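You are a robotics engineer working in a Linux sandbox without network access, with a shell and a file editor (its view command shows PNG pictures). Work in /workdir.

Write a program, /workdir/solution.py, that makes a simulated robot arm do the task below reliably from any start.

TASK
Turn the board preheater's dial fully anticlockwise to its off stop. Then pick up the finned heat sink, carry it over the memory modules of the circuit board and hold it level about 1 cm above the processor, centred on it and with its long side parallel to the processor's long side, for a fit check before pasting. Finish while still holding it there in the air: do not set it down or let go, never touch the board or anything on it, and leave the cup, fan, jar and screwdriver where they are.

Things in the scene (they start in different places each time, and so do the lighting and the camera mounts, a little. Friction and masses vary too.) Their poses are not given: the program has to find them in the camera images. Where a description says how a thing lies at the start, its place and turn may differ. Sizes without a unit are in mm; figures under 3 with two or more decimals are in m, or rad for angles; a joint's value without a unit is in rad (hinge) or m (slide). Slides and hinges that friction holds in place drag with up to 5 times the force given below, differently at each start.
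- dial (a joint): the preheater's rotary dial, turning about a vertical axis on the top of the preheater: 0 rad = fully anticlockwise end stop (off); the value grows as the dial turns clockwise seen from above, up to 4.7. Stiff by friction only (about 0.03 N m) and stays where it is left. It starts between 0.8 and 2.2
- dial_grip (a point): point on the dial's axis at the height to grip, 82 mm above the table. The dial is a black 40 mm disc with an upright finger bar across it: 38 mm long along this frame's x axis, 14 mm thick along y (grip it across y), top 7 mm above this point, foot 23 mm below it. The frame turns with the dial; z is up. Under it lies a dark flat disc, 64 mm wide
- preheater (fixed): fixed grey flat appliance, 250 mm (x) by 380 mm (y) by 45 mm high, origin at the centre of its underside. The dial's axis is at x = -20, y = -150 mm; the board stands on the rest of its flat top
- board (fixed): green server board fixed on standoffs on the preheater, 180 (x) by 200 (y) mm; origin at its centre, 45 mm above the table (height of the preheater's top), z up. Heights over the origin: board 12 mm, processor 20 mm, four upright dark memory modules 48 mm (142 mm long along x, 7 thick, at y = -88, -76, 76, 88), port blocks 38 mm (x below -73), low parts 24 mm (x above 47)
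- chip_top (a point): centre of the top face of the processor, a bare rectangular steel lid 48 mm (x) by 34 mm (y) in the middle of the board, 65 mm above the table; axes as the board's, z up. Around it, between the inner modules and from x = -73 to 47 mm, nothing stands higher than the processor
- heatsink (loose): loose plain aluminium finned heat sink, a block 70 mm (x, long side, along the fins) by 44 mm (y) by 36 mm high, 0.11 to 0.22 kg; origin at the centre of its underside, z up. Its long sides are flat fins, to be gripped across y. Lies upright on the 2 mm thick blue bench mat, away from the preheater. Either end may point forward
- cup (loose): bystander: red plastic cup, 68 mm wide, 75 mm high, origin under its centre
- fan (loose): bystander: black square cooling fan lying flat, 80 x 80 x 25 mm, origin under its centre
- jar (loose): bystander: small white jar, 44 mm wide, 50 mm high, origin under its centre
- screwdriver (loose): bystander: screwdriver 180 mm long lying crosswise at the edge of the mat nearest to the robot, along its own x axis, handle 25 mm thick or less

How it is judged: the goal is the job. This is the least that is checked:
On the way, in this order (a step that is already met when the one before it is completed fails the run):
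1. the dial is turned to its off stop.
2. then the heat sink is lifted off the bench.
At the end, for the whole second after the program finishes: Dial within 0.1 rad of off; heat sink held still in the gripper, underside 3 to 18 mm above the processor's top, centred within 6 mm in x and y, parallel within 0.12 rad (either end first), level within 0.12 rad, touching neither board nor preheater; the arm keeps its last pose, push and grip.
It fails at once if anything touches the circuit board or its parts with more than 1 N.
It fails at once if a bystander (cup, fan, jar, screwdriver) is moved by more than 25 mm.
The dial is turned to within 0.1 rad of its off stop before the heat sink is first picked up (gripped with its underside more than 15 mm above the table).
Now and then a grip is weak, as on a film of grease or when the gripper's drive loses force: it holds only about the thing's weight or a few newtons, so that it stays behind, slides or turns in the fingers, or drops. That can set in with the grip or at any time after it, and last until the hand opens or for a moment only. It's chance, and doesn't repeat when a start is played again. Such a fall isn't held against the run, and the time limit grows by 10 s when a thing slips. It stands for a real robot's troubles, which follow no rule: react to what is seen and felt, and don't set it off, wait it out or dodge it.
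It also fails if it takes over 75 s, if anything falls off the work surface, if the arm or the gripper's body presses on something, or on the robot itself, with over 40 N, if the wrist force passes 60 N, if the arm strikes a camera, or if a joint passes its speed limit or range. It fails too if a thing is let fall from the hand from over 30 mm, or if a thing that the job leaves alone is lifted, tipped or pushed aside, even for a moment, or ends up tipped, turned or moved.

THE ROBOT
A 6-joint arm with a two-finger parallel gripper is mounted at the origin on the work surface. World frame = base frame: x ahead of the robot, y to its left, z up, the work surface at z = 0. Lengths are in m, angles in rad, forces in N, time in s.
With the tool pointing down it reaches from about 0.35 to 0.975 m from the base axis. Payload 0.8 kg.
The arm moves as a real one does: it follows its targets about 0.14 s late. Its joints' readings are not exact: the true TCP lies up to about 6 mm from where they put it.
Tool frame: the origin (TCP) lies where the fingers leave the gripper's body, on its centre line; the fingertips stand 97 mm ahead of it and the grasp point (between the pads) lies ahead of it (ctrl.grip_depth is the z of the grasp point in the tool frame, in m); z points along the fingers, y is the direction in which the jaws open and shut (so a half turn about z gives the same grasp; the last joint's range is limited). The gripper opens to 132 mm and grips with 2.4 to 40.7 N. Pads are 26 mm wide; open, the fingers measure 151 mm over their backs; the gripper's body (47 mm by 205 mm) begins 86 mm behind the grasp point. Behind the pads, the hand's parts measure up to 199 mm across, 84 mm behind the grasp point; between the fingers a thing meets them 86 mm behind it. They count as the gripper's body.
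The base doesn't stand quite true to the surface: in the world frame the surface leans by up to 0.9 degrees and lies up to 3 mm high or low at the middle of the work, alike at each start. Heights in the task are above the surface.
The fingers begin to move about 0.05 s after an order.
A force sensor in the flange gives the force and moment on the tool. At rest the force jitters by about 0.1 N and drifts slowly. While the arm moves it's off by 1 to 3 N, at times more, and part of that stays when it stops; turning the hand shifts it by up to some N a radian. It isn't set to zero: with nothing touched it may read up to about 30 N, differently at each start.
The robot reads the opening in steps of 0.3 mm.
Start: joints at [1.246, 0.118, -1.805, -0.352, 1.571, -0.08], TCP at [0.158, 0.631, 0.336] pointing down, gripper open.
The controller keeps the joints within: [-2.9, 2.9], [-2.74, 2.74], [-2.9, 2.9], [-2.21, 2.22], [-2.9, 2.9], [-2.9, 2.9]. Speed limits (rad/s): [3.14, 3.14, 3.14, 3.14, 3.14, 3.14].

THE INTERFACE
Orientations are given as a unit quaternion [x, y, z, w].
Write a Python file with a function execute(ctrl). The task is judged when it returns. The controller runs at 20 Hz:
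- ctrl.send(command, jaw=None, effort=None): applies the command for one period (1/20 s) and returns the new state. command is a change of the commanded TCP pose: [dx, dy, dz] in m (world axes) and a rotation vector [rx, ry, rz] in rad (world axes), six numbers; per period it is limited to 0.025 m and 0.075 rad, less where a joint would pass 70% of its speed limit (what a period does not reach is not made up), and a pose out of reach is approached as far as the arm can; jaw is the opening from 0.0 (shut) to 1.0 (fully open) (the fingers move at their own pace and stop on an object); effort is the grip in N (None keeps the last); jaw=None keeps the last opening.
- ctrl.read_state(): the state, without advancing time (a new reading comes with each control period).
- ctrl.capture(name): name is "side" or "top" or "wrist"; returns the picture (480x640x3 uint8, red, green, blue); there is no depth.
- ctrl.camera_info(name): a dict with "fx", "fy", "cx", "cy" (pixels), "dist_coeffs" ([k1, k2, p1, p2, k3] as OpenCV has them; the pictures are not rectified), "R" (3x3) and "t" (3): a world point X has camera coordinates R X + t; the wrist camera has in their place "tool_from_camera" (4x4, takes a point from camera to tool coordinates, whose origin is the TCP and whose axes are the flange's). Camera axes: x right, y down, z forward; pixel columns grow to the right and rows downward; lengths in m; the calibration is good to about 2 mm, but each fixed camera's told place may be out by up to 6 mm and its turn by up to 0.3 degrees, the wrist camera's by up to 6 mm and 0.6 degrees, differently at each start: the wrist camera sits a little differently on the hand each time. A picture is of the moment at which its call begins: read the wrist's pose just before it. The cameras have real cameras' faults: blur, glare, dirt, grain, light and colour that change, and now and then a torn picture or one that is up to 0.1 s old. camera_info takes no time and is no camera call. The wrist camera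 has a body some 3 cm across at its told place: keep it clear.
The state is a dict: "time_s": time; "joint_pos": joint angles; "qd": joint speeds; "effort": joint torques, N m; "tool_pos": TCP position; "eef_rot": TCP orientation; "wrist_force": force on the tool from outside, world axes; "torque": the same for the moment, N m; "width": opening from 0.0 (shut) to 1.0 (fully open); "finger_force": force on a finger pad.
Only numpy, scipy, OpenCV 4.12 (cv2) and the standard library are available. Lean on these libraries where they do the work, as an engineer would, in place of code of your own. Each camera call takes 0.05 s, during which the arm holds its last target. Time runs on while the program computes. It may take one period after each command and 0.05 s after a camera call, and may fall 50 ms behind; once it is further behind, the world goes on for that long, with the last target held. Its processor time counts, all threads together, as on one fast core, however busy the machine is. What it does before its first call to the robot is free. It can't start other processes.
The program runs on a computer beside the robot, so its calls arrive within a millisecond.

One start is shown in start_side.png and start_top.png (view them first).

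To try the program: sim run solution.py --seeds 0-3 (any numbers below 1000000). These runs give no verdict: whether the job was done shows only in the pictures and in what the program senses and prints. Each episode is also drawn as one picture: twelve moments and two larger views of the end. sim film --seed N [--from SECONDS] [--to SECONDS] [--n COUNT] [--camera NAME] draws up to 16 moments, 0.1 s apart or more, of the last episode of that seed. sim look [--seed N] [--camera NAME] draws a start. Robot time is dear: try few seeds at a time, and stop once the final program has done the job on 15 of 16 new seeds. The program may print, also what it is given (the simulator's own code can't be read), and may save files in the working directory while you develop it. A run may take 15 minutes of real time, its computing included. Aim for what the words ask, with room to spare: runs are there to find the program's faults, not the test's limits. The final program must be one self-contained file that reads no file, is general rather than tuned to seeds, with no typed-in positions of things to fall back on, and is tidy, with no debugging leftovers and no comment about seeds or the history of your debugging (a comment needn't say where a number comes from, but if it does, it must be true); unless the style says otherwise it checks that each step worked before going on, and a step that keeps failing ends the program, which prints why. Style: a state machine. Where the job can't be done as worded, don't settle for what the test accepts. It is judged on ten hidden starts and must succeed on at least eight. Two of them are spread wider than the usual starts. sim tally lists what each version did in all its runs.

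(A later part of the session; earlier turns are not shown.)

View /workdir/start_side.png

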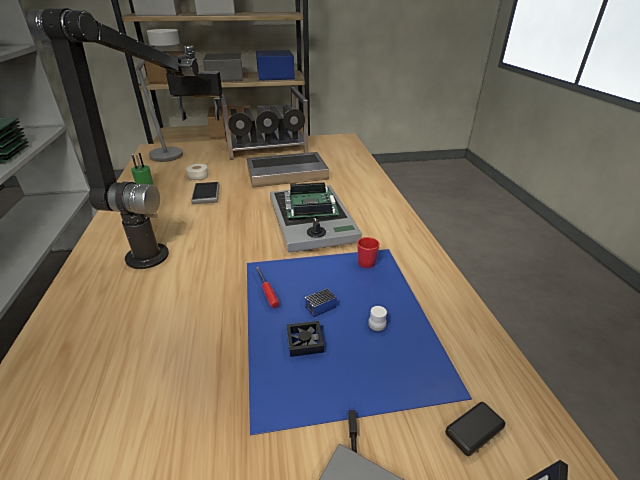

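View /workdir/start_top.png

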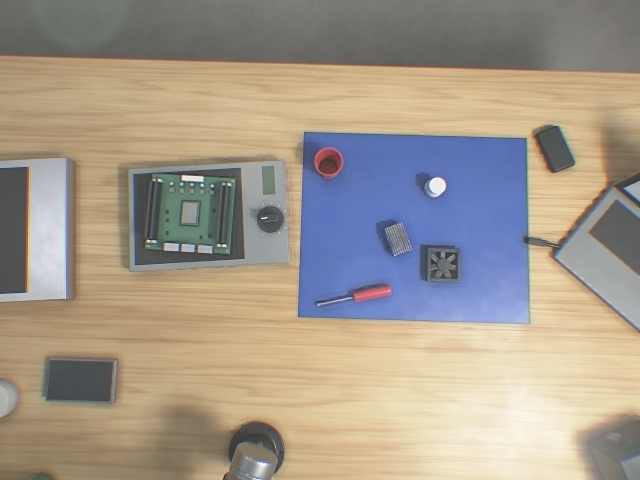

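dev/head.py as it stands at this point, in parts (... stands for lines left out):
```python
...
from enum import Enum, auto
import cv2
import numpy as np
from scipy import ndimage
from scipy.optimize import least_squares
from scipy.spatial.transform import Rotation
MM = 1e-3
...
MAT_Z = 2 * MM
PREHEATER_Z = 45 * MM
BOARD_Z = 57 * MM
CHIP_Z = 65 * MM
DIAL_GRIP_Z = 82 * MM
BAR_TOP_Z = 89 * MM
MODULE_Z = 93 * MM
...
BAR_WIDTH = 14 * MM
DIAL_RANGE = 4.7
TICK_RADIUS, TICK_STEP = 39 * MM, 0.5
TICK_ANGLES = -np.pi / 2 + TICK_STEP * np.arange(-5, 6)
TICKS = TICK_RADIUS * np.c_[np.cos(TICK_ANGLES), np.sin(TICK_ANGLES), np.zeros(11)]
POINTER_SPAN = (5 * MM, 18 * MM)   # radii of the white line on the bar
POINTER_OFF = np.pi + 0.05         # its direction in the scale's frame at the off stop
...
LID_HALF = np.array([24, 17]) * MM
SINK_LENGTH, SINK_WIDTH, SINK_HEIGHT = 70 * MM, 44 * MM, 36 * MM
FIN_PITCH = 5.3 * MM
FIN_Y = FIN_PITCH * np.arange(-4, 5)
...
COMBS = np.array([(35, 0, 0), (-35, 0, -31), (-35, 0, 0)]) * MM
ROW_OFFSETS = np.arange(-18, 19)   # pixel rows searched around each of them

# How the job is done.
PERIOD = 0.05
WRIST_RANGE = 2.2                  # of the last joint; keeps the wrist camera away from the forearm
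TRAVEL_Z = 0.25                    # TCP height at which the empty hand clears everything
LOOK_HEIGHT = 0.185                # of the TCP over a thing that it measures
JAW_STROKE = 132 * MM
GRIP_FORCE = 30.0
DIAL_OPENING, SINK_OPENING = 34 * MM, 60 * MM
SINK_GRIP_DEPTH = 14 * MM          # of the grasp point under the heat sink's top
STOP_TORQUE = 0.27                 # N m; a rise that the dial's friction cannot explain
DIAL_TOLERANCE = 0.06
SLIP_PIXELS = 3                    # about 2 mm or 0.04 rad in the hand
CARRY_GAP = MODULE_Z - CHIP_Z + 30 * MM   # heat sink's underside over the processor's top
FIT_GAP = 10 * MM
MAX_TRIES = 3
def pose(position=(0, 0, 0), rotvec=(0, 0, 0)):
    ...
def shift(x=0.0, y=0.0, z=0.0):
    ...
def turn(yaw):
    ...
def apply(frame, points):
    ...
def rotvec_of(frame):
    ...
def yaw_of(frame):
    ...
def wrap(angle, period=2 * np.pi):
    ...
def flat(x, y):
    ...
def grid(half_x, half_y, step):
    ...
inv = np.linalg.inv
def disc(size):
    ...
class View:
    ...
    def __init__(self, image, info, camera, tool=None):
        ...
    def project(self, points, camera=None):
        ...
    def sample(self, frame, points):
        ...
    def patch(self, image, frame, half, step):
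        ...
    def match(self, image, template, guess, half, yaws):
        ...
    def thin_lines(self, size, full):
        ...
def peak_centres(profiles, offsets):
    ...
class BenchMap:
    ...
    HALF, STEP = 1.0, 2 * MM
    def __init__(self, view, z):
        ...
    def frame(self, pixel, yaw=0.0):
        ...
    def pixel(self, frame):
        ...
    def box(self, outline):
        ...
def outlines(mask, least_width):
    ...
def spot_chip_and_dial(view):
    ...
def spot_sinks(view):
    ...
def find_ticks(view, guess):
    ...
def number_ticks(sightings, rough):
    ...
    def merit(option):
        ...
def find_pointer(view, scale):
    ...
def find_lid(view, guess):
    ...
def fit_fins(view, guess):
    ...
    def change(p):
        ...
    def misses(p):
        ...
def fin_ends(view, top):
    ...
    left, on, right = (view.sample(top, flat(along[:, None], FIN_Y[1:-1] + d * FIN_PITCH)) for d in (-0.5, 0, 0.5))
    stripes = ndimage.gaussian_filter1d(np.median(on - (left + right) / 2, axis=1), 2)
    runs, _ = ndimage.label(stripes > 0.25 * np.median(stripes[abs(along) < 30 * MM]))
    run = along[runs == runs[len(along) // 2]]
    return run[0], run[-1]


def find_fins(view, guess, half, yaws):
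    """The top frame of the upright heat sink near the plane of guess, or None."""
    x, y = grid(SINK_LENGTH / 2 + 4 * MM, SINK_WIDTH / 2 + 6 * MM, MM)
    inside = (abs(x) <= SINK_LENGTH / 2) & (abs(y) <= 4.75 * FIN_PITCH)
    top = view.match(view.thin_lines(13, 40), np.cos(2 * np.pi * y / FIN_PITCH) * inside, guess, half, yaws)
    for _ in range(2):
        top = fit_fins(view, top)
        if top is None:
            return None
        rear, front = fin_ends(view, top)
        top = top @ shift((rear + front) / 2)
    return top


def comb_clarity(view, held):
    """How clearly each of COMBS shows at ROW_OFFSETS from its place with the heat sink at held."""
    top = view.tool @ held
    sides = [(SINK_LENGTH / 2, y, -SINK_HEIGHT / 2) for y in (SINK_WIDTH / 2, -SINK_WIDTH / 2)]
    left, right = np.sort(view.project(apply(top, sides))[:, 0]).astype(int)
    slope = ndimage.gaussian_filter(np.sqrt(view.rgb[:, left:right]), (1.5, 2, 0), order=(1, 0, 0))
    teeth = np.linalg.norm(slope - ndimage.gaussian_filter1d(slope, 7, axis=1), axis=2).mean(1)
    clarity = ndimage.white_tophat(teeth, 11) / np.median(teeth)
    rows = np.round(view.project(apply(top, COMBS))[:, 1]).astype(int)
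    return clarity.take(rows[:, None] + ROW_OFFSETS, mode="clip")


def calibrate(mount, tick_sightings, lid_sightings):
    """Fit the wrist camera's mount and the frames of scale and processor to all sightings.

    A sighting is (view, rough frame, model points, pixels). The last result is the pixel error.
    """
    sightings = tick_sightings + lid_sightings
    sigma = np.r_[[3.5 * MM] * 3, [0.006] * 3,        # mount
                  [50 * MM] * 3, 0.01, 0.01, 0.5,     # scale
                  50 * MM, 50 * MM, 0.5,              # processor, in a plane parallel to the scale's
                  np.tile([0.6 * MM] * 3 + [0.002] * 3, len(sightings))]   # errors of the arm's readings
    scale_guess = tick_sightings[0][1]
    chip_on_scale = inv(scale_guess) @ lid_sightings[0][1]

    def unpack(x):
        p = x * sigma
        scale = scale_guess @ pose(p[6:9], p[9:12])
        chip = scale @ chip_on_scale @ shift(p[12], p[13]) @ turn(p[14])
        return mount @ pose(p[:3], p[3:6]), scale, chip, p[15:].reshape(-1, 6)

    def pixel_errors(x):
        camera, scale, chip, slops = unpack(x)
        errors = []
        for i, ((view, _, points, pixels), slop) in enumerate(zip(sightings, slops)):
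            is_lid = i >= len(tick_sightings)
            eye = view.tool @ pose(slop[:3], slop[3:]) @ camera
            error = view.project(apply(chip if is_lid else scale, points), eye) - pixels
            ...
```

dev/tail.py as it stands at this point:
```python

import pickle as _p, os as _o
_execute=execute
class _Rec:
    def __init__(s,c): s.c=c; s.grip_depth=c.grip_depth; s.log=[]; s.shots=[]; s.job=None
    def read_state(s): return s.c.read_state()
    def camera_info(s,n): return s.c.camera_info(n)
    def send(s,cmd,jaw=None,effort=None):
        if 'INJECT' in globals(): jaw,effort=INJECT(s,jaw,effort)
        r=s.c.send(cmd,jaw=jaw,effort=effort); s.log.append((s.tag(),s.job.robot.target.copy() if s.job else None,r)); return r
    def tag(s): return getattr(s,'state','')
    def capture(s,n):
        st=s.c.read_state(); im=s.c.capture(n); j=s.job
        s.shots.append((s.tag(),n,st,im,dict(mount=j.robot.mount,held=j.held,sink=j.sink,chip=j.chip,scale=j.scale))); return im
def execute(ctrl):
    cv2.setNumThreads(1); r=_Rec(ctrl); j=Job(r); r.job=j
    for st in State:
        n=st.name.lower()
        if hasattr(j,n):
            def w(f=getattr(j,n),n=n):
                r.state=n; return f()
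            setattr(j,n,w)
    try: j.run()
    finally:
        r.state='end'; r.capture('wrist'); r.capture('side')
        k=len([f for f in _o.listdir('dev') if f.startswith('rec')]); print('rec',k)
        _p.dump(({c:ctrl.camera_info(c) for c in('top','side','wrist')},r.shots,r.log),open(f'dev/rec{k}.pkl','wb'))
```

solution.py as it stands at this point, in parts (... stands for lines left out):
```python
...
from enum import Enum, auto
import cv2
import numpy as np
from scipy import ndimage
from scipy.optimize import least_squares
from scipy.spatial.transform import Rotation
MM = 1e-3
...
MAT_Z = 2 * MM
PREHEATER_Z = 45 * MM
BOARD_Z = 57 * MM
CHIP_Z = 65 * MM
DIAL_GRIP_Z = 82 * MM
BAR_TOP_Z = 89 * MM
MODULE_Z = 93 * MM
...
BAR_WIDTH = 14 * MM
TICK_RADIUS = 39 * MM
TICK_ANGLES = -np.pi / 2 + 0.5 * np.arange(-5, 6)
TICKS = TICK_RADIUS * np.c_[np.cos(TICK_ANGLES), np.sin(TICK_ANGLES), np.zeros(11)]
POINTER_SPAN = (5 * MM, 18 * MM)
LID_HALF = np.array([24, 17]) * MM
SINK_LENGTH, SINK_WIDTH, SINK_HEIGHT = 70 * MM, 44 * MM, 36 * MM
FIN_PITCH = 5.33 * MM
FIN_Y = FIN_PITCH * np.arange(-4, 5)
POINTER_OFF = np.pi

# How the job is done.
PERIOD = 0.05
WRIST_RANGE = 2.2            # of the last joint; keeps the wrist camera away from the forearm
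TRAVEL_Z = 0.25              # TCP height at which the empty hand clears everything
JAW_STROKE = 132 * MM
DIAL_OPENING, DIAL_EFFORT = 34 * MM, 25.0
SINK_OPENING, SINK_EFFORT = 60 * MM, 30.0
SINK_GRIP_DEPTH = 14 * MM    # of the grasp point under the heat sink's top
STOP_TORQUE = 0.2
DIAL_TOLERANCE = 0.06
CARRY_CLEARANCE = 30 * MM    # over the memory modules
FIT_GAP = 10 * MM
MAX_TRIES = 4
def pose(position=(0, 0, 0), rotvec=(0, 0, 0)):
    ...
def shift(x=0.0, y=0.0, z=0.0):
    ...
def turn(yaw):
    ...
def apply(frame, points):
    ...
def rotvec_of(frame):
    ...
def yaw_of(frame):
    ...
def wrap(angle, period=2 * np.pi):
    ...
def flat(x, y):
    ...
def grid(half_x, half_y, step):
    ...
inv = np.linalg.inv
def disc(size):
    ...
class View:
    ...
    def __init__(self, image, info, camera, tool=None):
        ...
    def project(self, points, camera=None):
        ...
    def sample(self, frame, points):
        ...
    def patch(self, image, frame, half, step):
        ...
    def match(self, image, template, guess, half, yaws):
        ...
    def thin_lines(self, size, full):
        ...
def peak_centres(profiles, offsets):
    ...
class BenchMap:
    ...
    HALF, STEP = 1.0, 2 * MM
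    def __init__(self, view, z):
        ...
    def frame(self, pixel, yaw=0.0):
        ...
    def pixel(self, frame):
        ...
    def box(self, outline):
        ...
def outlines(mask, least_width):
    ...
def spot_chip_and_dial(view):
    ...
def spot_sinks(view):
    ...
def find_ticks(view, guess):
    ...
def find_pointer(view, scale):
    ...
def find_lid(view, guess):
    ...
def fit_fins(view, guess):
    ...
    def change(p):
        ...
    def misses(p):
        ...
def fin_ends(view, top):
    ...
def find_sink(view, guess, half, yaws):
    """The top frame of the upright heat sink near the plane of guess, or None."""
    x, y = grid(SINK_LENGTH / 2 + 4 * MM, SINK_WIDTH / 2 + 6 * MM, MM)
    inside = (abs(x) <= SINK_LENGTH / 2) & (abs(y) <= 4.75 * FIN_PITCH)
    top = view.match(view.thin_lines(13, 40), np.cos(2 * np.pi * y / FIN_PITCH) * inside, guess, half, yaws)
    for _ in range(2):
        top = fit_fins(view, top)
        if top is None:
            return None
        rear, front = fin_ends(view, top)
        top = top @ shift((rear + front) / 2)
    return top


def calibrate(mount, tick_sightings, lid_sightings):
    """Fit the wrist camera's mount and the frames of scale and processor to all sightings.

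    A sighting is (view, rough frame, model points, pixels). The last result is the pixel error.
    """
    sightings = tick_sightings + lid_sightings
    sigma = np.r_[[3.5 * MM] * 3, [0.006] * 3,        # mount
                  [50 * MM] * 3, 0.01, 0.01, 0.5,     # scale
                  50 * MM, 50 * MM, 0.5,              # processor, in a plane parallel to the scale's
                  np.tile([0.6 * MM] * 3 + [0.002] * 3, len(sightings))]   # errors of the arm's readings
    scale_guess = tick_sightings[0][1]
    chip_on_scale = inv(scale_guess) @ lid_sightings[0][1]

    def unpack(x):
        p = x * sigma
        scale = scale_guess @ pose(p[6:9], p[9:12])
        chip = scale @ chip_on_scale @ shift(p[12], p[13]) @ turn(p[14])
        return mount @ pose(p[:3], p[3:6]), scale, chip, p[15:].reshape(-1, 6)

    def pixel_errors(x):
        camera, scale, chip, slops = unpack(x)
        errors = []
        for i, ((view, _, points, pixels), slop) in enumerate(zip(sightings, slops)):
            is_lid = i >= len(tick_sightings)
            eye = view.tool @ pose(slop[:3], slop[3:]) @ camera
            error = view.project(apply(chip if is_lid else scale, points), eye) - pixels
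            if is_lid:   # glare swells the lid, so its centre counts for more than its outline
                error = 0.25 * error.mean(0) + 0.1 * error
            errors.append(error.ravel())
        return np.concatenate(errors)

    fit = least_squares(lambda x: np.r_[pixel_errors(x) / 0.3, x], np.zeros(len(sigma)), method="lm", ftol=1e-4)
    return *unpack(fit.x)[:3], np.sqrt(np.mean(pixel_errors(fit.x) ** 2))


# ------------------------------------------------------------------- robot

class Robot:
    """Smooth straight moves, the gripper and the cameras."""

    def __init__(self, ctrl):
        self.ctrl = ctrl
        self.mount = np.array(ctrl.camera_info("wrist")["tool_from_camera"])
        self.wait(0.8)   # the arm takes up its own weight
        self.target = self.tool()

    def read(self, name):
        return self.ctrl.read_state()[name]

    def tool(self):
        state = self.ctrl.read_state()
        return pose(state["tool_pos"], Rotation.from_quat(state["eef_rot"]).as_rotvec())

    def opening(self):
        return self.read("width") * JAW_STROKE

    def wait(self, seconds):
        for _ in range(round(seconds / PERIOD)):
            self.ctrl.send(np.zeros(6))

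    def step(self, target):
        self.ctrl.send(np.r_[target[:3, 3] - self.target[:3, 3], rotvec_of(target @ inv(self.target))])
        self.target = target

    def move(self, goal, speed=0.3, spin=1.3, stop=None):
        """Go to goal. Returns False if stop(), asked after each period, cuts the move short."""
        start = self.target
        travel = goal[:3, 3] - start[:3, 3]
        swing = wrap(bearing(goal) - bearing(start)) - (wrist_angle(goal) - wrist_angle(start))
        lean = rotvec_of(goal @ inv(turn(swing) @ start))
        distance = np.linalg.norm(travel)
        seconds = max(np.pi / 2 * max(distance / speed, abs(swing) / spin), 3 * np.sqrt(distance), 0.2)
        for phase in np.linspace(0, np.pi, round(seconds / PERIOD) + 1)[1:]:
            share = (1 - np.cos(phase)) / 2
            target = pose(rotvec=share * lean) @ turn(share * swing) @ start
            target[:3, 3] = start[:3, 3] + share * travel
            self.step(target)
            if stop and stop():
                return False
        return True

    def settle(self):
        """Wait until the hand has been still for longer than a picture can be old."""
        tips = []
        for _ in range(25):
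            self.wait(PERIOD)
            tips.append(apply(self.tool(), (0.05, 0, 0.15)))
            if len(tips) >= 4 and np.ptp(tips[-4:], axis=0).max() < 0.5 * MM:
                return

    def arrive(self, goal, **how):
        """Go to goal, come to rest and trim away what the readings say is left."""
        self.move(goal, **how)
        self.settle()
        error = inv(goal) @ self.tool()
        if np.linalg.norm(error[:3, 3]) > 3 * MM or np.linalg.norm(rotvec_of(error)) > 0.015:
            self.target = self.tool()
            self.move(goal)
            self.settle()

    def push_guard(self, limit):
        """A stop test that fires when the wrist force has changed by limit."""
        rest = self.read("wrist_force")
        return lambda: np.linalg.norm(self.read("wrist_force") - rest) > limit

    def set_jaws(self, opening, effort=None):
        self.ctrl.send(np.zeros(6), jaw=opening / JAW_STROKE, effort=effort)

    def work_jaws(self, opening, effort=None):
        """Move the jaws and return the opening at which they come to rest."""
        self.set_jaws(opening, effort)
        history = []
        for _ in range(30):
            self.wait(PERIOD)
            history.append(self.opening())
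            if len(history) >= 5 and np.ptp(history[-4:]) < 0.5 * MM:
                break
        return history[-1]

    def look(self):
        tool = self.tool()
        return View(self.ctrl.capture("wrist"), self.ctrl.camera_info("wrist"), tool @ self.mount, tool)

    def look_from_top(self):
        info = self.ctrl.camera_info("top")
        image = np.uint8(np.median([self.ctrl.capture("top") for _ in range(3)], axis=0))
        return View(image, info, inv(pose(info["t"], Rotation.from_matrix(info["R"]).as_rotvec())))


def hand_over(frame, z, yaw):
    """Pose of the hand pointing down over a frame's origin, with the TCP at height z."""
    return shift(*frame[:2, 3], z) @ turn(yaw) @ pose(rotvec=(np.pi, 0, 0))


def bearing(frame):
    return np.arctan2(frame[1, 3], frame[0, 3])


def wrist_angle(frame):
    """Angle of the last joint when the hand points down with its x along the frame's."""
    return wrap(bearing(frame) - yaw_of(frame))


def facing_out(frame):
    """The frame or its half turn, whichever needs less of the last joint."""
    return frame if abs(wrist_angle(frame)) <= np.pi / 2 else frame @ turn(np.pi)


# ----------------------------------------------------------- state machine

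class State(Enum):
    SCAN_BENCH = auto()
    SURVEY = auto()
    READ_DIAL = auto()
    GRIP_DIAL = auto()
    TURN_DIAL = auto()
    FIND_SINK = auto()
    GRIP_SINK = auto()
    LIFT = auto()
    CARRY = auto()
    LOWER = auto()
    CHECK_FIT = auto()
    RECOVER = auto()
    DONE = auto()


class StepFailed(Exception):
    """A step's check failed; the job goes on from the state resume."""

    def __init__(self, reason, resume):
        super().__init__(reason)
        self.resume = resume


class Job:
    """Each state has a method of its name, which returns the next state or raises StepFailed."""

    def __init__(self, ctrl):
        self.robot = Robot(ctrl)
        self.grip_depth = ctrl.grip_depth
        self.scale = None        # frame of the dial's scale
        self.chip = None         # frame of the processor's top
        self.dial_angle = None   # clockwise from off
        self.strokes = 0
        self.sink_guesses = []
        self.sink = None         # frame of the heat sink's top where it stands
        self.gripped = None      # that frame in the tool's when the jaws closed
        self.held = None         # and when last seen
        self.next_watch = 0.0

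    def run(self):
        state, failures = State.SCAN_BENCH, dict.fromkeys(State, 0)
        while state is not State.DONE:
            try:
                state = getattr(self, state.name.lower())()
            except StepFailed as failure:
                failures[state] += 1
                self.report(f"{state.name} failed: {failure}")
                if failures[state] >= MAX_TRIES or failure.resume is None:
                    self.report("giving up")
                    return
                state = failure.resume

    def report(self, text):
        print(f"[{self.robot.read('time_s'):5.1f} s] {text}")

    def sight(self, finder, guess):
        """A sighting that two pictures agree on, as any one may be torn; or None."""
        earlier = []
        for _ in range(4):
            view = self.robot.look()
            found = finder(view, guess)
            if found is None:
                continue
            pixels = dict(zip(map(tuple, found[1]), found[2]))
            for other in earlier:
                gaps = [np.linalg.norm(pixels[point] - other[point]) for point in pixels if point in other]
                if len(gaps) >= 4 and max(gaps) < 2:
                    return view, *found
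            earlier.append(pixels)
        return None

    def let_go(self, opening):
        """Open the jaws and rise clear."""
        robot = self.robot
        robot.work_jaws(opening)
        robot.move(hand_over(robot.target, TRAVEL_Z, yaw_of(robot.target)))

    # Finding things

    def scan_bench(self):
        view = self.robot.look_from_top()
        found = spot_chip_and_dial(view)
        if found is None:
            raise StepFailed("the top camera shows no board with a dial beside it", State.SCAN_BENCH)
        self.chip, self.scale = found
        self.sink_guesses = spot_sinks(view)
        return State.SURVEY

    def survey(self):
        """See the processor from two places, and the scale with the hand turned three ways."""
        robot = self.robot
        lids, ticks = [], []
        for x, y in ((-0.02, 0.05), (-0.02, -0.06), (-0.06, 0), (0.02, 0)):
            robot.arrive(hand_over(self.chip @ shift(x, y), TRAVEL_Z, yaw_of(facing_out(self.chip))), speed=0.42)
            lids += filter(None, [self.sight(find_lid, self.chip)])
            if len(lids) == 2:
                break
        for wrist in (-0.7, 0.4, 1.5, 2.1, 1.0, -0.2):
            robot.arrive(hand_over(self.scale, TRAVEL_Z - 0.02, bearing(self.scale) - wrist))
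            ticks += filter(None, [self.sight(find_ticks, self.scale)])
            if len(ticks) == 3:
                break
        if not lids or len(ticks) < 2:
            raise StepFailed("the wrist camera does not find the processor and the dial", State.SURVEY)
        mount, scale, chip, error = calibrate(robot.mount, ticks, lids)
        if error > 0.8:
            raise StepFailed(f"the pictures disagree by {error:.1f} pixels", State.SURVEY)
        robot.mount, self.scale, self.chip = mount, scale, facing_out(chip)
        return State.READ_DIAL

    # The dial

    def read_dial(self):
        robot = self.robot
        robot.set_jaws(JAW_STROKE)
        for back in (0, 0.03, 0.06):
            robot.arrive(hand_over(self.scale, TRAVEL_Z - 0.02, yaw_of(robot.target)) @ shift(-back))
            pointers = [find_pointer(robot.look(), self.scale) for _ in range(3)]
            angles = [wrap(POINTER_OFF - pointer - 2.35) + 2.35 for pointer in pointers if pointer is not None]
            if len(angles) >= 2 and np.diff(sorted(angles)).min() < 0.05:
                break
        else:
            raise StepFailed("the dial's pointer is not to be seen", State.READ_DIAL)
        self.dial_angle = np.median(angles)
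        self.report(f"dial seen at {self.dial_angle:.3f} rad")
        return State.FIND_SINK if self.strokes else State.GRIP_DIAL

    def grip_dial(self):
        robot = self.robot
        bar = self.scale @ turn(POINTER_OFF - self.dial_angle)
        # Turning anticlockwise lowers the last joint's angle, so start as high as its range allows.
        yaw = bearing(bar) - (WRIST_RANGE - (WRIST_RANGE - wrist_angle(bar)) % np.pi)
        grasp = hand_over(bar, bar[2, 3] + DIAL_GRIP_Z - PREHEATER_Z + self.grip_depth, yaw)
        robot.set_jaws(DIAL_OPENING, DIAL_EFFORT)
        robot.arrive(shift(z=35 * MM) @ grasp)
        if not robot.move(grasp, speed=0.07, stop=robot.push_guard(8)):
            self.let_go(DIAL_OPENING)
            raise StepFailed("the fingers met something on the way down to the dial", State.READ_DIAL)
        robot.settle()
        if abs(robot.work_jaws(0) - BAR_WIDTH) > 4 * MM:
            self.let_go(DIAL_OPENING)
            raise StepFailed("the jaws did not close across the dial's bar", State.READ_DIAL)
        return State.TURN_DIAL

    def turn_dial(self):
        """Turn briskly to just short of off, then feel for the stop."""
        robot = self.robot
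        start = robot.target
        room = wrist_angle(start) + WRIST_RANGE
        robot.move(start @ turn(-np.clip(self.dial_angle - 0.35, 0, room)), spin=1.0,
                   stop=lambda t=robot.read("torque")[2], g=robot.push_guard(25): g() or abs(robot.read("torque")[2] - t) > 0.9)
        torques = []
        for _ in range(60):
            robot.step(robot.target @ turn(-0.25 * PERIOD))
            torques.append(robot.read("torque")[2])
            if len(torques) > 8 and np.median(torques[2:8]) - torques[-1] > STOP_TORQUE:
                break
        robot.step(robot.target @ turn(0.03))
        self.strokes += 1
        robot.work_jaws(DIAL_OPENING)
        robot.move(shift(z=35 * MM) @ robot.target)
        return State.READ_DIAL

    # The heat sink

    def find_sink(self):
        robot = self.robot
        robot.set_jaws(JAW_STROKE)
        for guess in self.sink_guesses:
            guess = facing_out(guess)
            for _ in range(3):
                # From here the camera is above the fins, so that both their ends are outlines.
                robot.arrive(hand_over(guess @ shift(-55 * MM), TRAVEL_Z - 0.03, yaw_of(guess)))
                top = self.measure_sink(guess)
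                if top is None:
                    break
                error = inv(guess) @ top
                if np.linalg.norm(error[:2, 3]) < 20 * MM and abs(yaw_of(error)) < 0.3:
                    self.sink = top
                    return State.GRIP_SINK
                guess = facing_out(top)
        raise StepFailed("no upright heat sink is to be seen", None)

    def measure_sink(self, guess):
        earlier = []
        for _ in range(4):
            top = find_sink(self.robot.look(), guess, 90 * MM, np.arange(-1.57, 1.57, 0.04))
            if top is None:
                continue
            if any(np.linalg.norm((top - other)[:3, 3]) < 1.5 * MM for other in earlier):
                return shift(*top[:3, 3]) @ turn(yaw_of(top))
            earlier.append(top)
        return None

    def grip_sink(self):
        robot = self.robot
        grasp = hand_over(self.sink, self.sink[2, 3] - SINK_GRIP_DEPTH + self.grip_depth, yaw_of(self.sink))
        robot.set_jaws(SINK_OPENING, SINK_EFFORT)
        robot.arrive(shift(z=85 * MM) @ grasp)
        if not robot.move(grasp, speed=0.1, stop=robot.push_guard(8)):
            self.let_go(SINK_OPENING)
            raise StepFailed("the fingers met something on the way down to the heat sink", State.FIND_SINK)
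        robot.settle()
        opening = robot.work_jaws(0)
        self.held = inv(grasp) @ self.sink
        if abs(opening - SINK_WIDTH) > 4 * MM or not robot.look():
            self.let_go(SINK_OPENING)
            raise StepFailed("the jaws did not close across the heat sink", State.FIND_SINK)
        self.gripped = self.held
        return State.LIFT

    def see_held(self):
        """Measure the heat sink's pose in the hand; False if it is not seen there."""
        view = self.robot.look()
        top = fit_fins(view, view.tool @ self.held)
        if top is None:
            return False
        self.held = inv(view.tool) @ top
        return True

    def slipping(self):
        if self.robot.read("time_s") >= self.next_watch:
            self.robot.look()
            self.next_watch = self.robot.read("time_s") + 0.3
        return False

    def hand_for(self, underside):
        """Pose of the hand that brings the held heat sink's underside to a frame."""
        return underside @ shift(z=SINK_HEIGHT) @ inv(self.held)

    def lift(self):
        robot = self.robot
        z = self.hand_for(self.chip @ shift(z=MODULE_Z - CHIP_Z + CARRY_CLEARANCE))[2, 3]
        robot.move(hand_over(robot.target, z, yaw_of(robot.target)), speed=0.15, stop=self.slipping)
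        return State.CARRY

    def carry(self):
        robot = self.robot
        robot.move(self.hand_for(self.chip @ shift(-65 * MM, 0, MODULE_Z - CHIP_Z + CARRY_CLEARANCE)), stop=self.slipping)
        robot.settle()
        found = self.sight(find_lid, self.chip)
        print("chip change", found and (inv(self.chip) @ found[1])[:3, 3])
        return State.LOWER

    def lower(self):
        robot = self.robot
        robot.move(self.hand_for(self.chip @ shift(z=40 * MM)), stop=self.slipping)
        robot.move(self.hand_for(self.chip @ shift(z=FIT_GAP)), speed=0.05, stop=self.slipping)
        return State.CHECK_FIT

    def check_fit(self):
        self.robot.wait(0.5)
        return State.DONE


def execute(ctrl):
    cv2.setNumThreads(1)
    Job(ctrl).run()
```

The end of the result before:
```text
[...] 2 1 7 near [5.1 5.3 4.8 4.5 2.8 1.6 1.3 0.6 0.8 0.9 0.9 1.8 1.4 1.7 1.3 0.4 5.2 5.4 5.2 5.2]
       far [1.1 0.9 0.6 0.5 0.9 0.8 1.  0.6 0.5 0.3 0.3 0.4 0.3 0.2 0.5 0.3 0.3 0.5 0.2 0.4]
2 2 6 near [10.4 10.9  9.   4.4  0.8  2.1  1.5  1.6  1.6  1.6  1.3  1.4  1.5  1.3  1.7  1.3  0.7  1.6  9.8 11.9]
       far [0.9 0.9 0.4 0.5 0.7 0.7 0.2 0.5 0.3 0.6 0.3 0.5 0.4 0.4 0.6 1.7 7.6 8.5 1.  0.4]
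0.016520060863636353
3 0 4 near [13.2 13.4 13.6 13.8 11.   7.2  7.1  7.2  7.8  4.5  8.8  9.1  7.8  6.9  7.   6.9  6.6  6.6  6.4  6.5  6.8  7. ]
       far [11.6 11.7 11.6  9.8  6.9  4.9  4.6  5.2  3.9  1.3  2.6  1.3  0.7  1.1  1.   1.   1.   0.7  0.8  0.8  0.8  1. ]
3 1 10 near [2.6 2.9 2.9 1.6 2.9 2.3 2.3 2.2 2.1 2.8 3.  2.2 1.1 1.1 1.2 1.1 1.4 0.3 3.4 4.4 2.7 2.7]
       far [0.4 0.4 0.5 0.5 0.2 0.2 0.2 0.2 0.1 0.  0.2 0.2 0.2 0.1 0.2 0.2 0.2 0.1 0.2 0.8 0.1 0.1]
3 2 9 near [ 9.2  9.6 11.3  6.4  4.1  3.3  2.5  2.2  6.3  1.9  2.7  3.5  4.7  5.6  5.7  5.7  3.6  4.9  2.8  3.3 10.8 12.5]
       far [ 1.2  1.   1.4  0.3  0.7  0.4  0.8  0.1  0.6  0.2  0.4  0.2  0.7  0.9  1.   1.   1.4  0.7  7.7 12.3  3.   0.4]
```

```bash
cd /workdir; python3 - <<'E'
s=open('dev/head.py').read()
a=s.index("def comb_clarity"); b=s.index("def calibrate(")
s=s[:a]+'''def comb_clarity(view, held):
    """How clearly each of COMBS shows at ROW_OFFSETS from its place with the heat sink at held."""
    top = view.tool @ held
    sides = [(SINK_LENGTH / 2, y, -SINK_HEIGHT / 2) for y in (SINK_WIDTH / 2, -SINK_WIDTH / 2)]
    left, right = np.sort(view.project(apply(top, sides))[:, 0]).astype(int)
    slope = ndimage.gaussian_filter(np.sqrt(view.rgb[:, left:right]), (1.5, 2, 0), order=(1, 0, 0))
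    teeth = np.linalg.norm(slope - ndimage.gaussian_filter1d(slope, 7, axis=1), axis=2).mean(1)
    clarity = ndimage.white_tophat(teeth, 11) / np.median(teeth)
    clarity[clarity < ndimage.maximum_filter1d(clarity, 5)] = 0
    rows = np.round(view.project(apply(top, COMBS))[:, 1]).astype(int)
    return clarity.take(rows[:, None] + ROW_OFFSETS, mode="clip")


class Hold:
    """Where the heat sink sits in the hand, from pictures taken as the jaws have closed."""

    def __init__(self, views, expected):
        self.expected = expected
        clarity = ndimage.gaussian_filter1d(np.mean([comb_clarity(view, expected) for view in views], axis=0), 1)
        common = ROW_OFFSETS[np.sqrt(ndimage.gaussian_filter1d(clarity, 3)).sum(0).argmax()]
        offsets = ROW_OFFSETS[(clarity * (abs(ROW_OFFSETS - common) <= 8)).argmax(1)]
        self.in_place = abs(ROW_OFFSETS - offsets[:, None]) <= SLIP_PIXELS
        # The jaws centre the heat sink across the fins; the fins' ends tell its place along them.
        here, ahead = (views[0].project(apply(views[0].tool @ expected @ shift(x), COMBS[::2]))[:, 1] for x in (0, MM))
        self.top = expected @ shift(np.mean(offsets[::2] / (ahead - here)) * MM)

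    def unmoved(self, view):
        """Whether the combs show where they were, rather than elsewhere or not at all."""
        clarity = np.minimum(comb_clarity(view, self.expected), 2)
        return (clarity * self.in_place).max(1).sum() > 1.2 + 0.5 * (clarity * ~self.in_place).max(1).sum()


'''+s[b:]
s+='''# ------------------------------------------------------------------- robot

def hand_over(frame, z, yaw):
    """Pose of the hand pointing down over a frame's origin, with the TCP at height z."""
    return shift(*frame[:2, 3], z) @ turn(yaw) @ pose(rotvec=(np.pi, 0, 0))


def bearing(frame):
    return np.arctan2(frame[1, 3], frame[0, 3])


def wrist_angle(frame):
    """Angle of the last joint when the hand points down with its x along the frame's."""
    return wrap(bearing(frame) - yaw_of(frame))


def facing_out(frame):
    """The frame or its half turn, whichever needs less of the last joint."""
    return frame if abs(wrist_angle(frame)) <= np.pi / 2 else frame @ turn(np.pi)


class Robot:
    """Smooth straight moves, the gripper and the cameras."""

    def __init__(self, ctrl):
        self.ctrl = ctrl
        self.mount = np.array(ctrl.camera_info("wrist")["tool_from_camera"])
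        self.target = self.tool()
        self.monitor = None   # called after every period

    def read(self, name):
        return self.ctrl.read_state()[name]

    def tool(self):
        state = self.ctrl.read_state()
        return pose(state["tool_pos"], Rotation.from_quat(state["eef_rot"]).as_rotvec())

    def opening(self):
        return self.read("width") * JAW_STROKE

    def step(self, target):
        self.ctrl.send(np.r_[target[:3, 3] - self.target[:3, 3], rotvec_of(target @ inv(self.target))])
        self.target = target
        if self.monitor:
            self.monitor()

    def move(self, goal, speed=0.3, force_limit=np.inf):
        """Go to goal. Stops short and returns False if the wrist force changes by force_limit."""
        start, rest = self.target, self.read("wrist_force")
        travel = goal[:3, 3] - start[:3, 3]
        swing = wrap(bearing(goal) - bearing(start)) - (wrist_angle(goal) - wrist_angle(start))
        lean = rotvec_of(goal @ inv(turn(swing) @ start))
        distance = np.linalg.norm(travel)
        seconds = max(np.pi / 2 * max(distance / speed, abs(swing) / SPIN), 3 * np.sqrt(distance), 2 * PERIOD)
        for phase in np.linspace(0, np.pi, round(seconds / PERIOD) + 1)[1:]:
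            share = (1 - np.cos(phase)) / 2
            target = pose(rotvec=share * lean) @ turn(share * swing) @ start
            target[:3, 3] = start[:3, 3] + share * travel
            self.step(target)
            if np.linalg.norm(self.read("wrist_force") - rest) > force_limit:
                self.step(self.tool())
                return False
        return True

    def rise(self, z, **how):
        if z > self.target[2, 3]:
            self.move(shift(z=z - self.target[2, 3]) @ self.target, **how)

    def settle(self):
        """Wait until the hand has been still for longer than a picture can be old."""
        tips = []
        for _ in range(25):
            self.step(self.target)
            tips.append(apply(self.tool(), (0.05, 0, 0.15)))
            if len(tips) >= 4 and np.ptp(tips[-4:], axis=0).max() < 0.5 * MM:
                return

    def arrive(self, goal, within=5 * MM, **how):
        """Go to goal, come to rest and trim away what the readings say is left."""
        self.move(goal, **how)
        self.settle()
        for _ in range(2):
            error = inv(goal) @ self.tool()
            if np.linalg.norm(error[:3, 3]) < within and np.linalg.norm(rotvec_of(error)) < 0.025:
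                return
            self.target = self.tool()
            self.move(goal, speed=0.02)
            self.settle()

    def set_jaws(self, opening):
        self.ctrl.send(np.zeros(6), jaw=opening / JAW_STROKE, effort=GRIP_FORCE)

    def work_jaws(self, opening):
        """Move the jaws and return the opening at which they come to rest."""
        self.set_jaws(opening)
        history = []
        for _ in range(30):
            self.step(self.target)
            history.append(self.opening())
            if len(history) >= 5 and np.ptp(history[-4:]) < 0.5 * MM:
                break
        return history[-1]

    def look(self):
        tool = self.tool()
        return View(self.ctrl.capture("wrist"), self.ctrl.camera_info("wrist"), tool @ self.mount, tool)

    def look_from_top(self):
        info = self.ctrl.camera_info("top")
        image = np.uint8(np.median([self.ctrl.capture("top") for _ in range(3)], axis=0))
        return View(image, info, inv(pose(info["t"], Rotation.from_matrix(info["R"]).as_rotvec())))


# ----------------------------------------------------------- state machine

class State(Enum):
    SCAN_BENCH = auto()
    SURVEY = auto()
    READ_DIAL = auto()
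    GRIP_DIAL = auto()
    TURN_DIAL = auto()
    CHECK_DIAL = auto()
    FIND_SINK = auto()
    GRIP_SINK = auto()
    LIFT = auto()
    CARRY = auto()
    LOWER = auto()
    CHECK_FIT = auto()
    PUT_BACK = auto()
    RESCAN = auto()
    DONE = auto()


HOLDING = (State.LIFT, State.CARRY, State.LOWER, State.CHECK_FIT)


class StepFailed(Exception):
    """A step's check failed. The job goes on from the state resume, or ends if that is None."""

    def __init__(self, reason, resume):
        super().__init__(reason)
        self.resume = resume


class Job:
    """Each state has a method of its name, which returns the next state or raises StepFailed."""

    def __init__(self, ctrl):
        self.robot = Robot(ctrl)
        self.grip_depth = ctrl.grip_depth
        self.scale = None        # frame of the dial's scale
        self.chip = None         # frame of the processor's top
        self.dial_angle = None   # clockwise from off
        self.stop_felt = False
        self.sink_guesses = []
        self.sink = None         # frame of the heat sink's top where it last stood
        self.bench_grasp = None  # pose of the hand in which the heat sink stands on the mat
        self.hold = None
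        self.next_look = 0.0

    def run(self):
        state, failures = State.SCAN_BENCH, dict.fromkeys(State, 0)
        while state is not State.DONE:
            self.robot.monitor = self.watch_grip if state in HOLDING else None
            try:
                state = getattr(self, state.name.lower())()
            except StepFailed as failure:
                failures[state] += 1
                if failure.resume is None or failures[state] >= MAX_TRIES:
                    self.report(f"giving up in {state.name}: {failure}")
                    return
                self.report(f"{state.name} failed: {failure}")
                state = failure.resume

    def report(self, text):
        print(f"[{self.robot.read('time_s'):5.1f} s] {text}")

    def let_go(self, opening):
        """Open the jaws and rise clear."""
        self.robot.work_jaws(opening)
        self.robot.rise(PREHEATER_Z + LOOK_HEIGHT)

    # The preheater and the board

    def scan_bench(self):
        view = self.robot.look_from_top()
        found = spot_chip_and_dial(view)
        if found is None:
            raise StepFailed("the top camera shows no board with a dial beside it", State.SCAN_BENCH)
        self.chip, self.scale = found
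        self.sink_guesses = spot_sinks(view)
        return State.SURVEY

    def survey(self):
        """See the processor from two places, and the scale with the hand turned three ways."""
        robot = self.robot
        lids, ticks = [], []
        for x, y in ((-0.02, 0.05), (-0.02, -0.06), (-0.06, 0), (0.02, 0)):
            robot.arrive(hand_over(self.chip @ shift(x, y), TRAVEL_Z, yaw_of(facing_out(self.chip))), speed=0.42)
            if seen := self.sight(find_lid, self.chip):
                lids.append(seen)
            if len(lids) == 2:
                break
        for wrist in (-0.7, 0.4, 1.5, 2.1, 1.0, -0.2):
            robot.arrive(hand_over(self.scale, PREHEATER_Z + LOOK_HEIGHT, bearing(self.scale) - wrist))
            if seen := self.sight(find_ticks, ticks[0][1] if ticks else self.scale):
                ticks.append(seen)
            if len(ticks) == 3:
                break
        ticks = number_ticks(ticks, self.scale)
        if not lids or len(ticks) < 2:
            raise StepFailed("the wrist camera does not find both processor and dial", State.SURVEY)
        mount, scale, chip, error = calibrate(robot.mount, ticks, lids)
        if error > 0.8:
            raise StepFailed(f"the pictures disagree by {error:.1f} pixels", State.SURVEY)
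        robot.mount, self.scale, self.chip = mount, scale, chip
        return State.READ_DIAL

    def sight(self, finder, guess):
        """A sighting that two pictures agree on, as any one may be torn; or None."""
        earlier = []
        for _ in range(4):
            view = self.robot.look()
            found = finder(view, guess)
            if found is None:
                continue
            pixels = dict(zip(map(tuple, found[1]), found[2]))
            for other in earlier:
                gaps = [np.linalg.norm(pixels[point] - other[point]) for point in pixels if point in other]
                if len(gaps) >= 4 and max(gaps) < 2:
                    return view, *found
            earlier.append(pixels)
        return None

    # The dial

    def read_dial(self):
        self.dial_angle = self.see_dial(State.READ_DIAL)
        return State.GRIP_DIAL

    def see_dial(self, retry):
        robot = self.robot
        robot.set_jaws(JAW_STROKE)
        above = hand_over(self.scale, PREHEATER_Z + LOOK_HEIGHT, yaw_of(robot.target))
        for back in (0, 0.03, 0.06):
            robot.arrive(above @ shift(-back))
            pointers = [find_pointer(robot.look(), self.scale) for _ in range(3)]
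            angles = [wrap(POINTER_OFF - pointer - DIAL_RANGE / 2) + DIAL_RANGE / 2
                      for pointer in pointers if pointer is not None]
            if len(angles) >= 2 and np.diff(sorted(angles)).min() < 0.05:
                return np.median(angles)
        raise StepFailed("the dial's pointer is not to be seen", retry)

    def grip_dial(self):
        robot = self.robot
        bar = self.scale @ shift(z=DIAL_GRIP_Z - PREHEATER_Z) @ turn(POINTER_OFF - self.dial_angle)
        # Turning anticlockwise lowers the last joint's angle, so start as high as its range allows.
        wrist = WRIST_RANGE - (WRIST_RANGE - wrist_angle(bar)) % np.pi
        grasp = hand_over(bar, bar[2, 3] + self.grip_depth, bearing(bar) - wrist)
        robot.set_jaws(DIAL_OPENING)
        robot.arrive(shift(z=32 * MM) @ grasp, within=MM)
        if not robot.move(grasp, speed=0.07, force_limit=CONTACT_FORCE):
            self.let_go(DIAL_OPENING)
            raise StepFailed("the fingers met something on the way down to the dial", State.READ_DIAL)
        robot.settle()
        if abs(robot.work_jaws(0) - BAR_WIDTH) > 4 * MM:
            self.let_go(DIAL_OPENING)
            raise StepFailed("the jaws did not close across the dial's bar", State.READ_DIAL)
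        return State.TURN_DIAL

    def turn_dial(self):
        """Turn until the stop is felt, the grip gives way or the last joint runs out of range."""
        robot = self.robot
        rest, torques = robot.read("wrist_force"), [robot.read("torque")[2]]
        stroke = min(max(self.dial_angle, 0) + 0.3, wrist_angle(robot.target) + WRIST_RANGE)
        turned, self.stop_felt = 0.0, False
        while turned < stroke and not self.stop_felt:
            # Gently from the start, and again where the stop is due.
            angle = PERIOD * np.clip(4 * min(turned, self.dial_angle - 0.1 - turned), 0.25, 1.0)
            robot.step(robot.target @ turn(-angle))   # the tool's z points down
            turned += angle
            if robot.opening() > BAR_WIDTH + 5 * MM or np.linalg.norm(robot.read("wrist_force") - rest) > 30:
                break
            torques.append(robot.read("torque")[2])
            self.stop_felt = max(torques[-7:]) - torques[-1] > STOP_TORQUE
        robot.step(robot.target @ turn(0.04))   # ease off before letting go
        self.let_go(DIAL_OPENING)
        return State.CHECK_DIAL

    def check_dial(self):
        """The dial is off on two signs of three: the stop was felt, it looks off, it turns no further."""
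        before, self.dial_angle = self.dial_angle, self.see_dial(State.CHECK_DIAL)
        signs = (self.stop_felt, abs(self.dial_angle) < DIAL_TOLERANCE, abs(self.dial_angle - before) < DIAL_TOLERANCE)
        outcome = (f"dial turned from {before:.2f} to {self.dial_angle:.2f} rad, "
                   f"stop {'felt' if self.stop_felt else 'not felt'}")
        if np.count_nonzero(signs) >= 2:
            self.report(outcome)
            return State.FIND_SINK
        if wrist_angle(self.robot.target) < 0.1 - WRIST_RANGE and self.dial_angle < before - 0.5:
            return State.GRIP_DIAL   # a long turn takes two strokes
        raise StepFailed(outcome, State.GRIP_DIAL)

    # Picking up the heat sink

    def find_sink(self):
        robot = self.robot
        robot.set_jaws(JAW_STROKE)
        for guess in self.sink_guesses:
            for _ in range(3):
                guess = facing_out(guess)
                # From here the camera is above the fins, so that both their ends are outlines.
                robot.arrive(hand_over(guess @ shift(-55 * MM), guess[2, 3] + LOOK_HEIGHT, yaw_of(guess)))
                top = self.see_sink(guess)
                if top is None:
                    break
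                camera = (inv(top) @ robot.tool() @ robot.mount)[:3, 3]
                if abs(camera[0]) < 42 * MM and abs(camera[1]) < 45 * MM and abs(wrist_angle(top)) < WRIST_RANGE:
                    self.sink = top
                    return State.GRIP_SINK
                guess = shift(*top[:3, 3]) @ turn(yaw_of(top))
        raise StepFailed("no upright heat sink is to be seen", State.RESCAN)

    def see_sink(self, guess):
        """The heat sink's top frame as two pictures agree on it, or None."""
        earlier = []
        for half in (0.08, 0.14, 0.14, 0.08):
            top = find_fins(self.robot.look(), earlier[-1] if earlier else guess, 0.06 if earlier else half)
            if top is not None:
                if any(np.linalg.norm((top - other)[:3, 3]) < 1.5 * MM for other in earlier):
                    return top
                earlier.append(top)
        return None

    def grip_sink(self):
        robot = self.robot
        grasp = hand_over(self.sink, self.sink[2, 3] - SINK_GRIP_DEPTH + self.grip_depth, yaw_of(self.sink))
        if self.sink[2, 2] < np.cos(0.1) or not self.clears_board(grasp):
            raise StepFailed("the heat sink lies askew or too near the board's parts to be gripped safely", None)
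        robot.set_jaws(SINK_OPENING)
        robot.arrive(shift(z=90 * MM) @ grasp, within=MM)
        if not robot.move(grasp, speed=0.1, force_limit=CONTACT_FORCE):
            self.sink_guesses = [self.sink]
            self.let_go(SINK_OPENING)
            raise StepFailed("the fingers met something on the way down to the heat sink", State.FIND_SINK)
        robot.settle()
        robot.work_jaws(0)
        seat = (inv(robot.tool()) @ self.sink)[:3, 3]
        self.hold = Hold([robot.look() for _ in range(3)], pose((seat[0], 0, seat[2]), (np.pi, 0, 0)))
        if not (self.feels_held() and self.looks_held()):
            self.sink_guesses = [self.sink]
            self.let_go(SINK_OPENING)
            raise StepFailed("the jaws have no firm grip across the heat sink", State.FIND_SINK)
        if self.bench_grasp is None:
            self.bench_grasp = grasp
        return State.LIFT

    def clears_board(self, grasp):
        """Whether the open fingers stay off the board, or in the clear area around the processor."""
        corners = flat(np.c_[[-16, 16]] * MM, np.array([-1, 1]) * (SINK_OPENING / 2 + 15 * MM))
        x, y, _ = apply(inv(self.chip) @ grasp, corners).reshape(-1, 3).T
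        return (np.all((abs(x) > 95 * MM) | (abs(y) > 105 * MM))
                or np.all((x > -73 * MM) & (x < 47 * MM) & (abs(y) < 72 * MM)))

    # Holding it

    def between_jaws(self):
        return abs(self.robot.opening() - SINK_WIDTH) < 5 * MM

    def feels_held(self):
        return self.between_jaws() and self.robot.read("finger_force") > GRIP_FORCE / 3

    def looks_held(self):
        return any(self.hold.unmoved(self.robot.look()) for _ in range(3))

    def watch_grip(self):
        if not self.between_jaws():
            raise StepFailed("the heat sink is gone from the jaws", State.PUT_BACK)
        if self.robot.read("time_s") >= self.next_look or not self.feels_held():
            if not self.looks_held():
                raise StepFailed("the heat sink has moved in the jaws", State.PUT_BACK)
            if not self.feels_held():
                raise StepFailed("the grip has lost its force", State.PUT_BACK)
            self.next_look = self.robot.read("time_s") + 0.24

    def hand_for(self, x, y, gap):
        """Pose of the hand that holds the heat sink's underside at a place over the processor."""
        return facing_out(self.chip @ shift(x, y, gap + SINK_HEIGHT)) @ inv(self.hold.top)

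    def lift(self):
        self.robot.rise(self.hand_for(0, 0, CARRY_GAP)[2, 3], speed=0.15)
        return State.CARRY

    def carry(self):
        """Go over the nearer memory modules, and from there measure the processor again, under load."""
        side = np.sign((inv(self.chip) @ self.sink)[1, 3])
        self.robot.arrive(self.hand_for(-50 * MM, side * 76 * MM, CARRY_GAP))
        if seen := self.sight(find_lid, self.chip):
            change = (inv(self.chip) @ seen[1])[:3, 3]
            if np.linalg.norm(change) < 5 * MM:
                self.chip = self.chip @ shift(*change / 2)
        return State.LOWER

    def lower(self):
        self.robot.move(self.hand_for(0, 0, CARRY_GAP), speed=0.15)
        self.robot.arrive(self.hand_for(0, 0, FIT_GAP), within=MM, speed=0.07)
        return State.CHECK_FIT

    def check_fit(self):
        robot = self.robot
        robot.arrive(self.hand_for(0, 0, FIT_GAP), within=MM)
        if sum(self.hold.unmoved(robot.look()) for _ in range(3)) < 2 or not self.feels_held():
            raise StepFailed("the heat sink is not as it was gripped", State.PUT_BACK)
        underside = inv(facing_out(self.chip)) @ robot.tool() @ self.hold.top @ shift(z=-SINK_HEIGHT)
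        x, y, gap = underside[:3, 3]
        skew = np.linalg.norm(rotvec_of(underside))
        outcome = (f"heat sink {gap / MM:.1f} mm over the processor, "
                   f"{np.hypot(x, y) / MM:.1f} mm off centre, {skew:.3f} rad askew")
        if max(abs(x), abs(y), abs(gap - FIT_GAP)) > 2 * MM or skew > 0.04:
            raise StepFailed(outcome, State.CHECK_FIT)
        self.report(outcome)
        return State.DONE

    # After a slip

    def put_back(self):
        """Stand a slipping heat sink on the mat again for a fresh grip, or note where it fell."""
        robot = self.robot
        robot.monitor = self.watch_fall
        if self.between_jaws():
            if np.linalg.norm((robot.target - self.bench_grasp)[:2, 3]) > 5 * MM:
                carry_z = self.hand_for(0, 0, CARRY_GAP)[2, 3]
                robot.rise(carry_z)
                robot.arrive(hand_over(self.bench_grasp, carry_z, yaw_of(self.bench_grasp)))
            if robot.target[2, 3] > self.bench_grasp[2, 3] + 30 * MM:
                robot.move(shift(z=30 * MM) @ self.bench_grasp, speed=0.15)
            robot.move(self.bench_grasp, speed=0.04, force_limit=CONTACT_FORCE)
            robot.settle()
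        robot.monitor = None
        below = shift(*robot.tool()[:2, 3], SINK_HEIGHT) @ turn(yaw_of(robot.target))
        from_chip = np.linalg.norm((below - self.chip)[:2, 3])
        levels = [CHIP_Z] if from_chip < 0.12 else [MAT_Z, PREHEATER_Z] if from_chip < 0.3 else [MAT_Z]
        self.sink_guesses = [shift(z=level) @ below for level in levels]
        self.let_go(SINK_OPENING if self.between_jaws() else max(robot.opening(), SINK_OPENING))
        return State.FIND_SINK

    def watch_fall(self):
        if not self.between_jaws():
            raise StepFailed("the heat sink fell on the way back", State.PUT_BACK)

    def rescan(self):
        """Take the arm out of the top camera's view of the mat and look there again."""
        self.robot.rise(TRAVEL_Z)
        self.robot.arrive(hand_over(self.chip, TRAVEL_Z, bearing(self.chip)))
        self.sink_guesses = spot_sinks(self.robot.look_from_top())
        return State.FIND_SINK


def execute(ctrl):
    cv2.setNumThreads(1)
    Job(ctrl).run()
'''
for a,b in [("GRIP_FORCE = 30.0\n","GRIP_FORCE = 30.0\nCONTACT_FORCE = 8.0                # a change of the wrist force that means a touch\n"),
("PERIOD = 0.05\n","PERIOD = 0.05\nSPIN = 1.3                         # rad/s, top speed of turning the hand\n"),
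("def find_fins(view, guess, half, yaws):","def find_fins(view, guess, half):"),
("* inside, guess, half, yaws)","* inside, guess, half,\n                     np.linspace(-np.pi / 2, np.pi / 2, 81))"),
("        top = top @ shift((rear + front) / 2)\n    return top","        top = top @ shift((rear + front) / 2)\n    return top if abs(front - rear - SINK_LENGTH) < 8 * MM else None"),
("SINK_OPENING if self.between_jaws() else max(robot.opening(), SINK_OPENING)","SINK_OPENING"),
]:
    assert a in s,a; s=s.replace(a,b)
open('solution.py','w').write(s)
E
sed -i 's/held=j.held,/held=j.hold and j.hold.expected,htop=j.hold and j.hold.top,/' dev/tail.py
cat solution.py dev/tail.py > dev/run.py; sim run dev/run.py --seeds 3-4; sim run dev/run.py --seeds 8-9
```

```text
seed 3: ran (40.24 s, 0.69 s of it while the program computed)
  peaks (forces smoothed over 0.04 s; joint_speed as a share of its limit): {'wrist_N': 4.04, 'joint_speed': 0.52}
  printed:
    [ 19.0 s] dial turned from 0.84 to -0.03 rad, stop felt
    [ 38.7 s] heat sink 10.2 mm over the processor, 0.3 mm off centre, 0.001 rad askew
    rec 4
seed 4: ran (45.67 s, 0.72 s of it while the program computed)
  peaks (forces smoothed over 0.04 s; joint_speed as a share of its limit): {'wrist_N': 24.1, 'joint_speed': 0.72}
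  printed:
    [ 20.9 s] dial turned from 1.32 to 0.02 rad, stop felt
    [ 30.0 s] GRIP_SINK failed: the jaws have no firm grip across the heat sink
    [ 44.2 s] heat sink 10.1 mm over the processor, 0.7 mm off centre, 0.004 rad askew
    rec 5
seed 3 drawn, picture: /workdir/pics/film_9_3.png
seed 4 drawn, picture: /workdir/pics/film_9_4.png
2 run
seed 8: ran (39.21 s, 0.81 s of it while the program computed)
  peaks (forces smoothed over 0.04 s; joint_speed as a share of its limit): {'wrist_N': 2.35, 'joint_speed': 0.65}
  printed:
    [ 21.4 s] dial turned from 1.69 to -0.01 rad, stop felt
    [ 37.7 s] heat sink 10.4 mm over the processor, 0.4 mm off centre, 0.001 rad askew
    rec 6
seed 9: stopped at 73.28 s: the program stopped with an error, or used up its computing time (73.28 s, 0.78 s of it while the program computed)
  peaks (forces smoothed over 0.04 s; joint_speed as a share of its limit): {'wrist_N': 18.33, 'joint_speed': 0.6}
  printed:
    Traceback (most recent call last):
      File "/workdir/dev/run.py", line 938, in execute
        _p.dump(({c:ctrl.camera_info(c) for c in('top','side','wrist')},r.shots,r.log),open(f'dev/rec{k}.pkl','wb'))
        ~~~~~~~^^^^^^^^^^^^^^^^^^^^^^^^^^^^^^^^^^^^^^^^^^^^^^^^^^^^^^^^^^^^^^^^^^^^^^^^^^^^^^^^^^^^^^^^^^^^^^^^^^^^^
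    OSError: [Errno 27] File too large
    [ 21.2 s] dial turned from 2.10 to -0.00 rad, stop felt
    [ 35.1 s] LOWER failed: the heat sink has moved in the jaws
    [ 54.1 s] LOWER failed: the heat sink has moved in the jaws
    [ 73.2 s] giving up in LOWER: the heat sink has moved in the jaws
    rec 7
seed 8 drawn, picture: /workdir/pics/film_11_8.png
seed 9 drawn, picture: /workdir/pics/film_11_9.png
2 run
```

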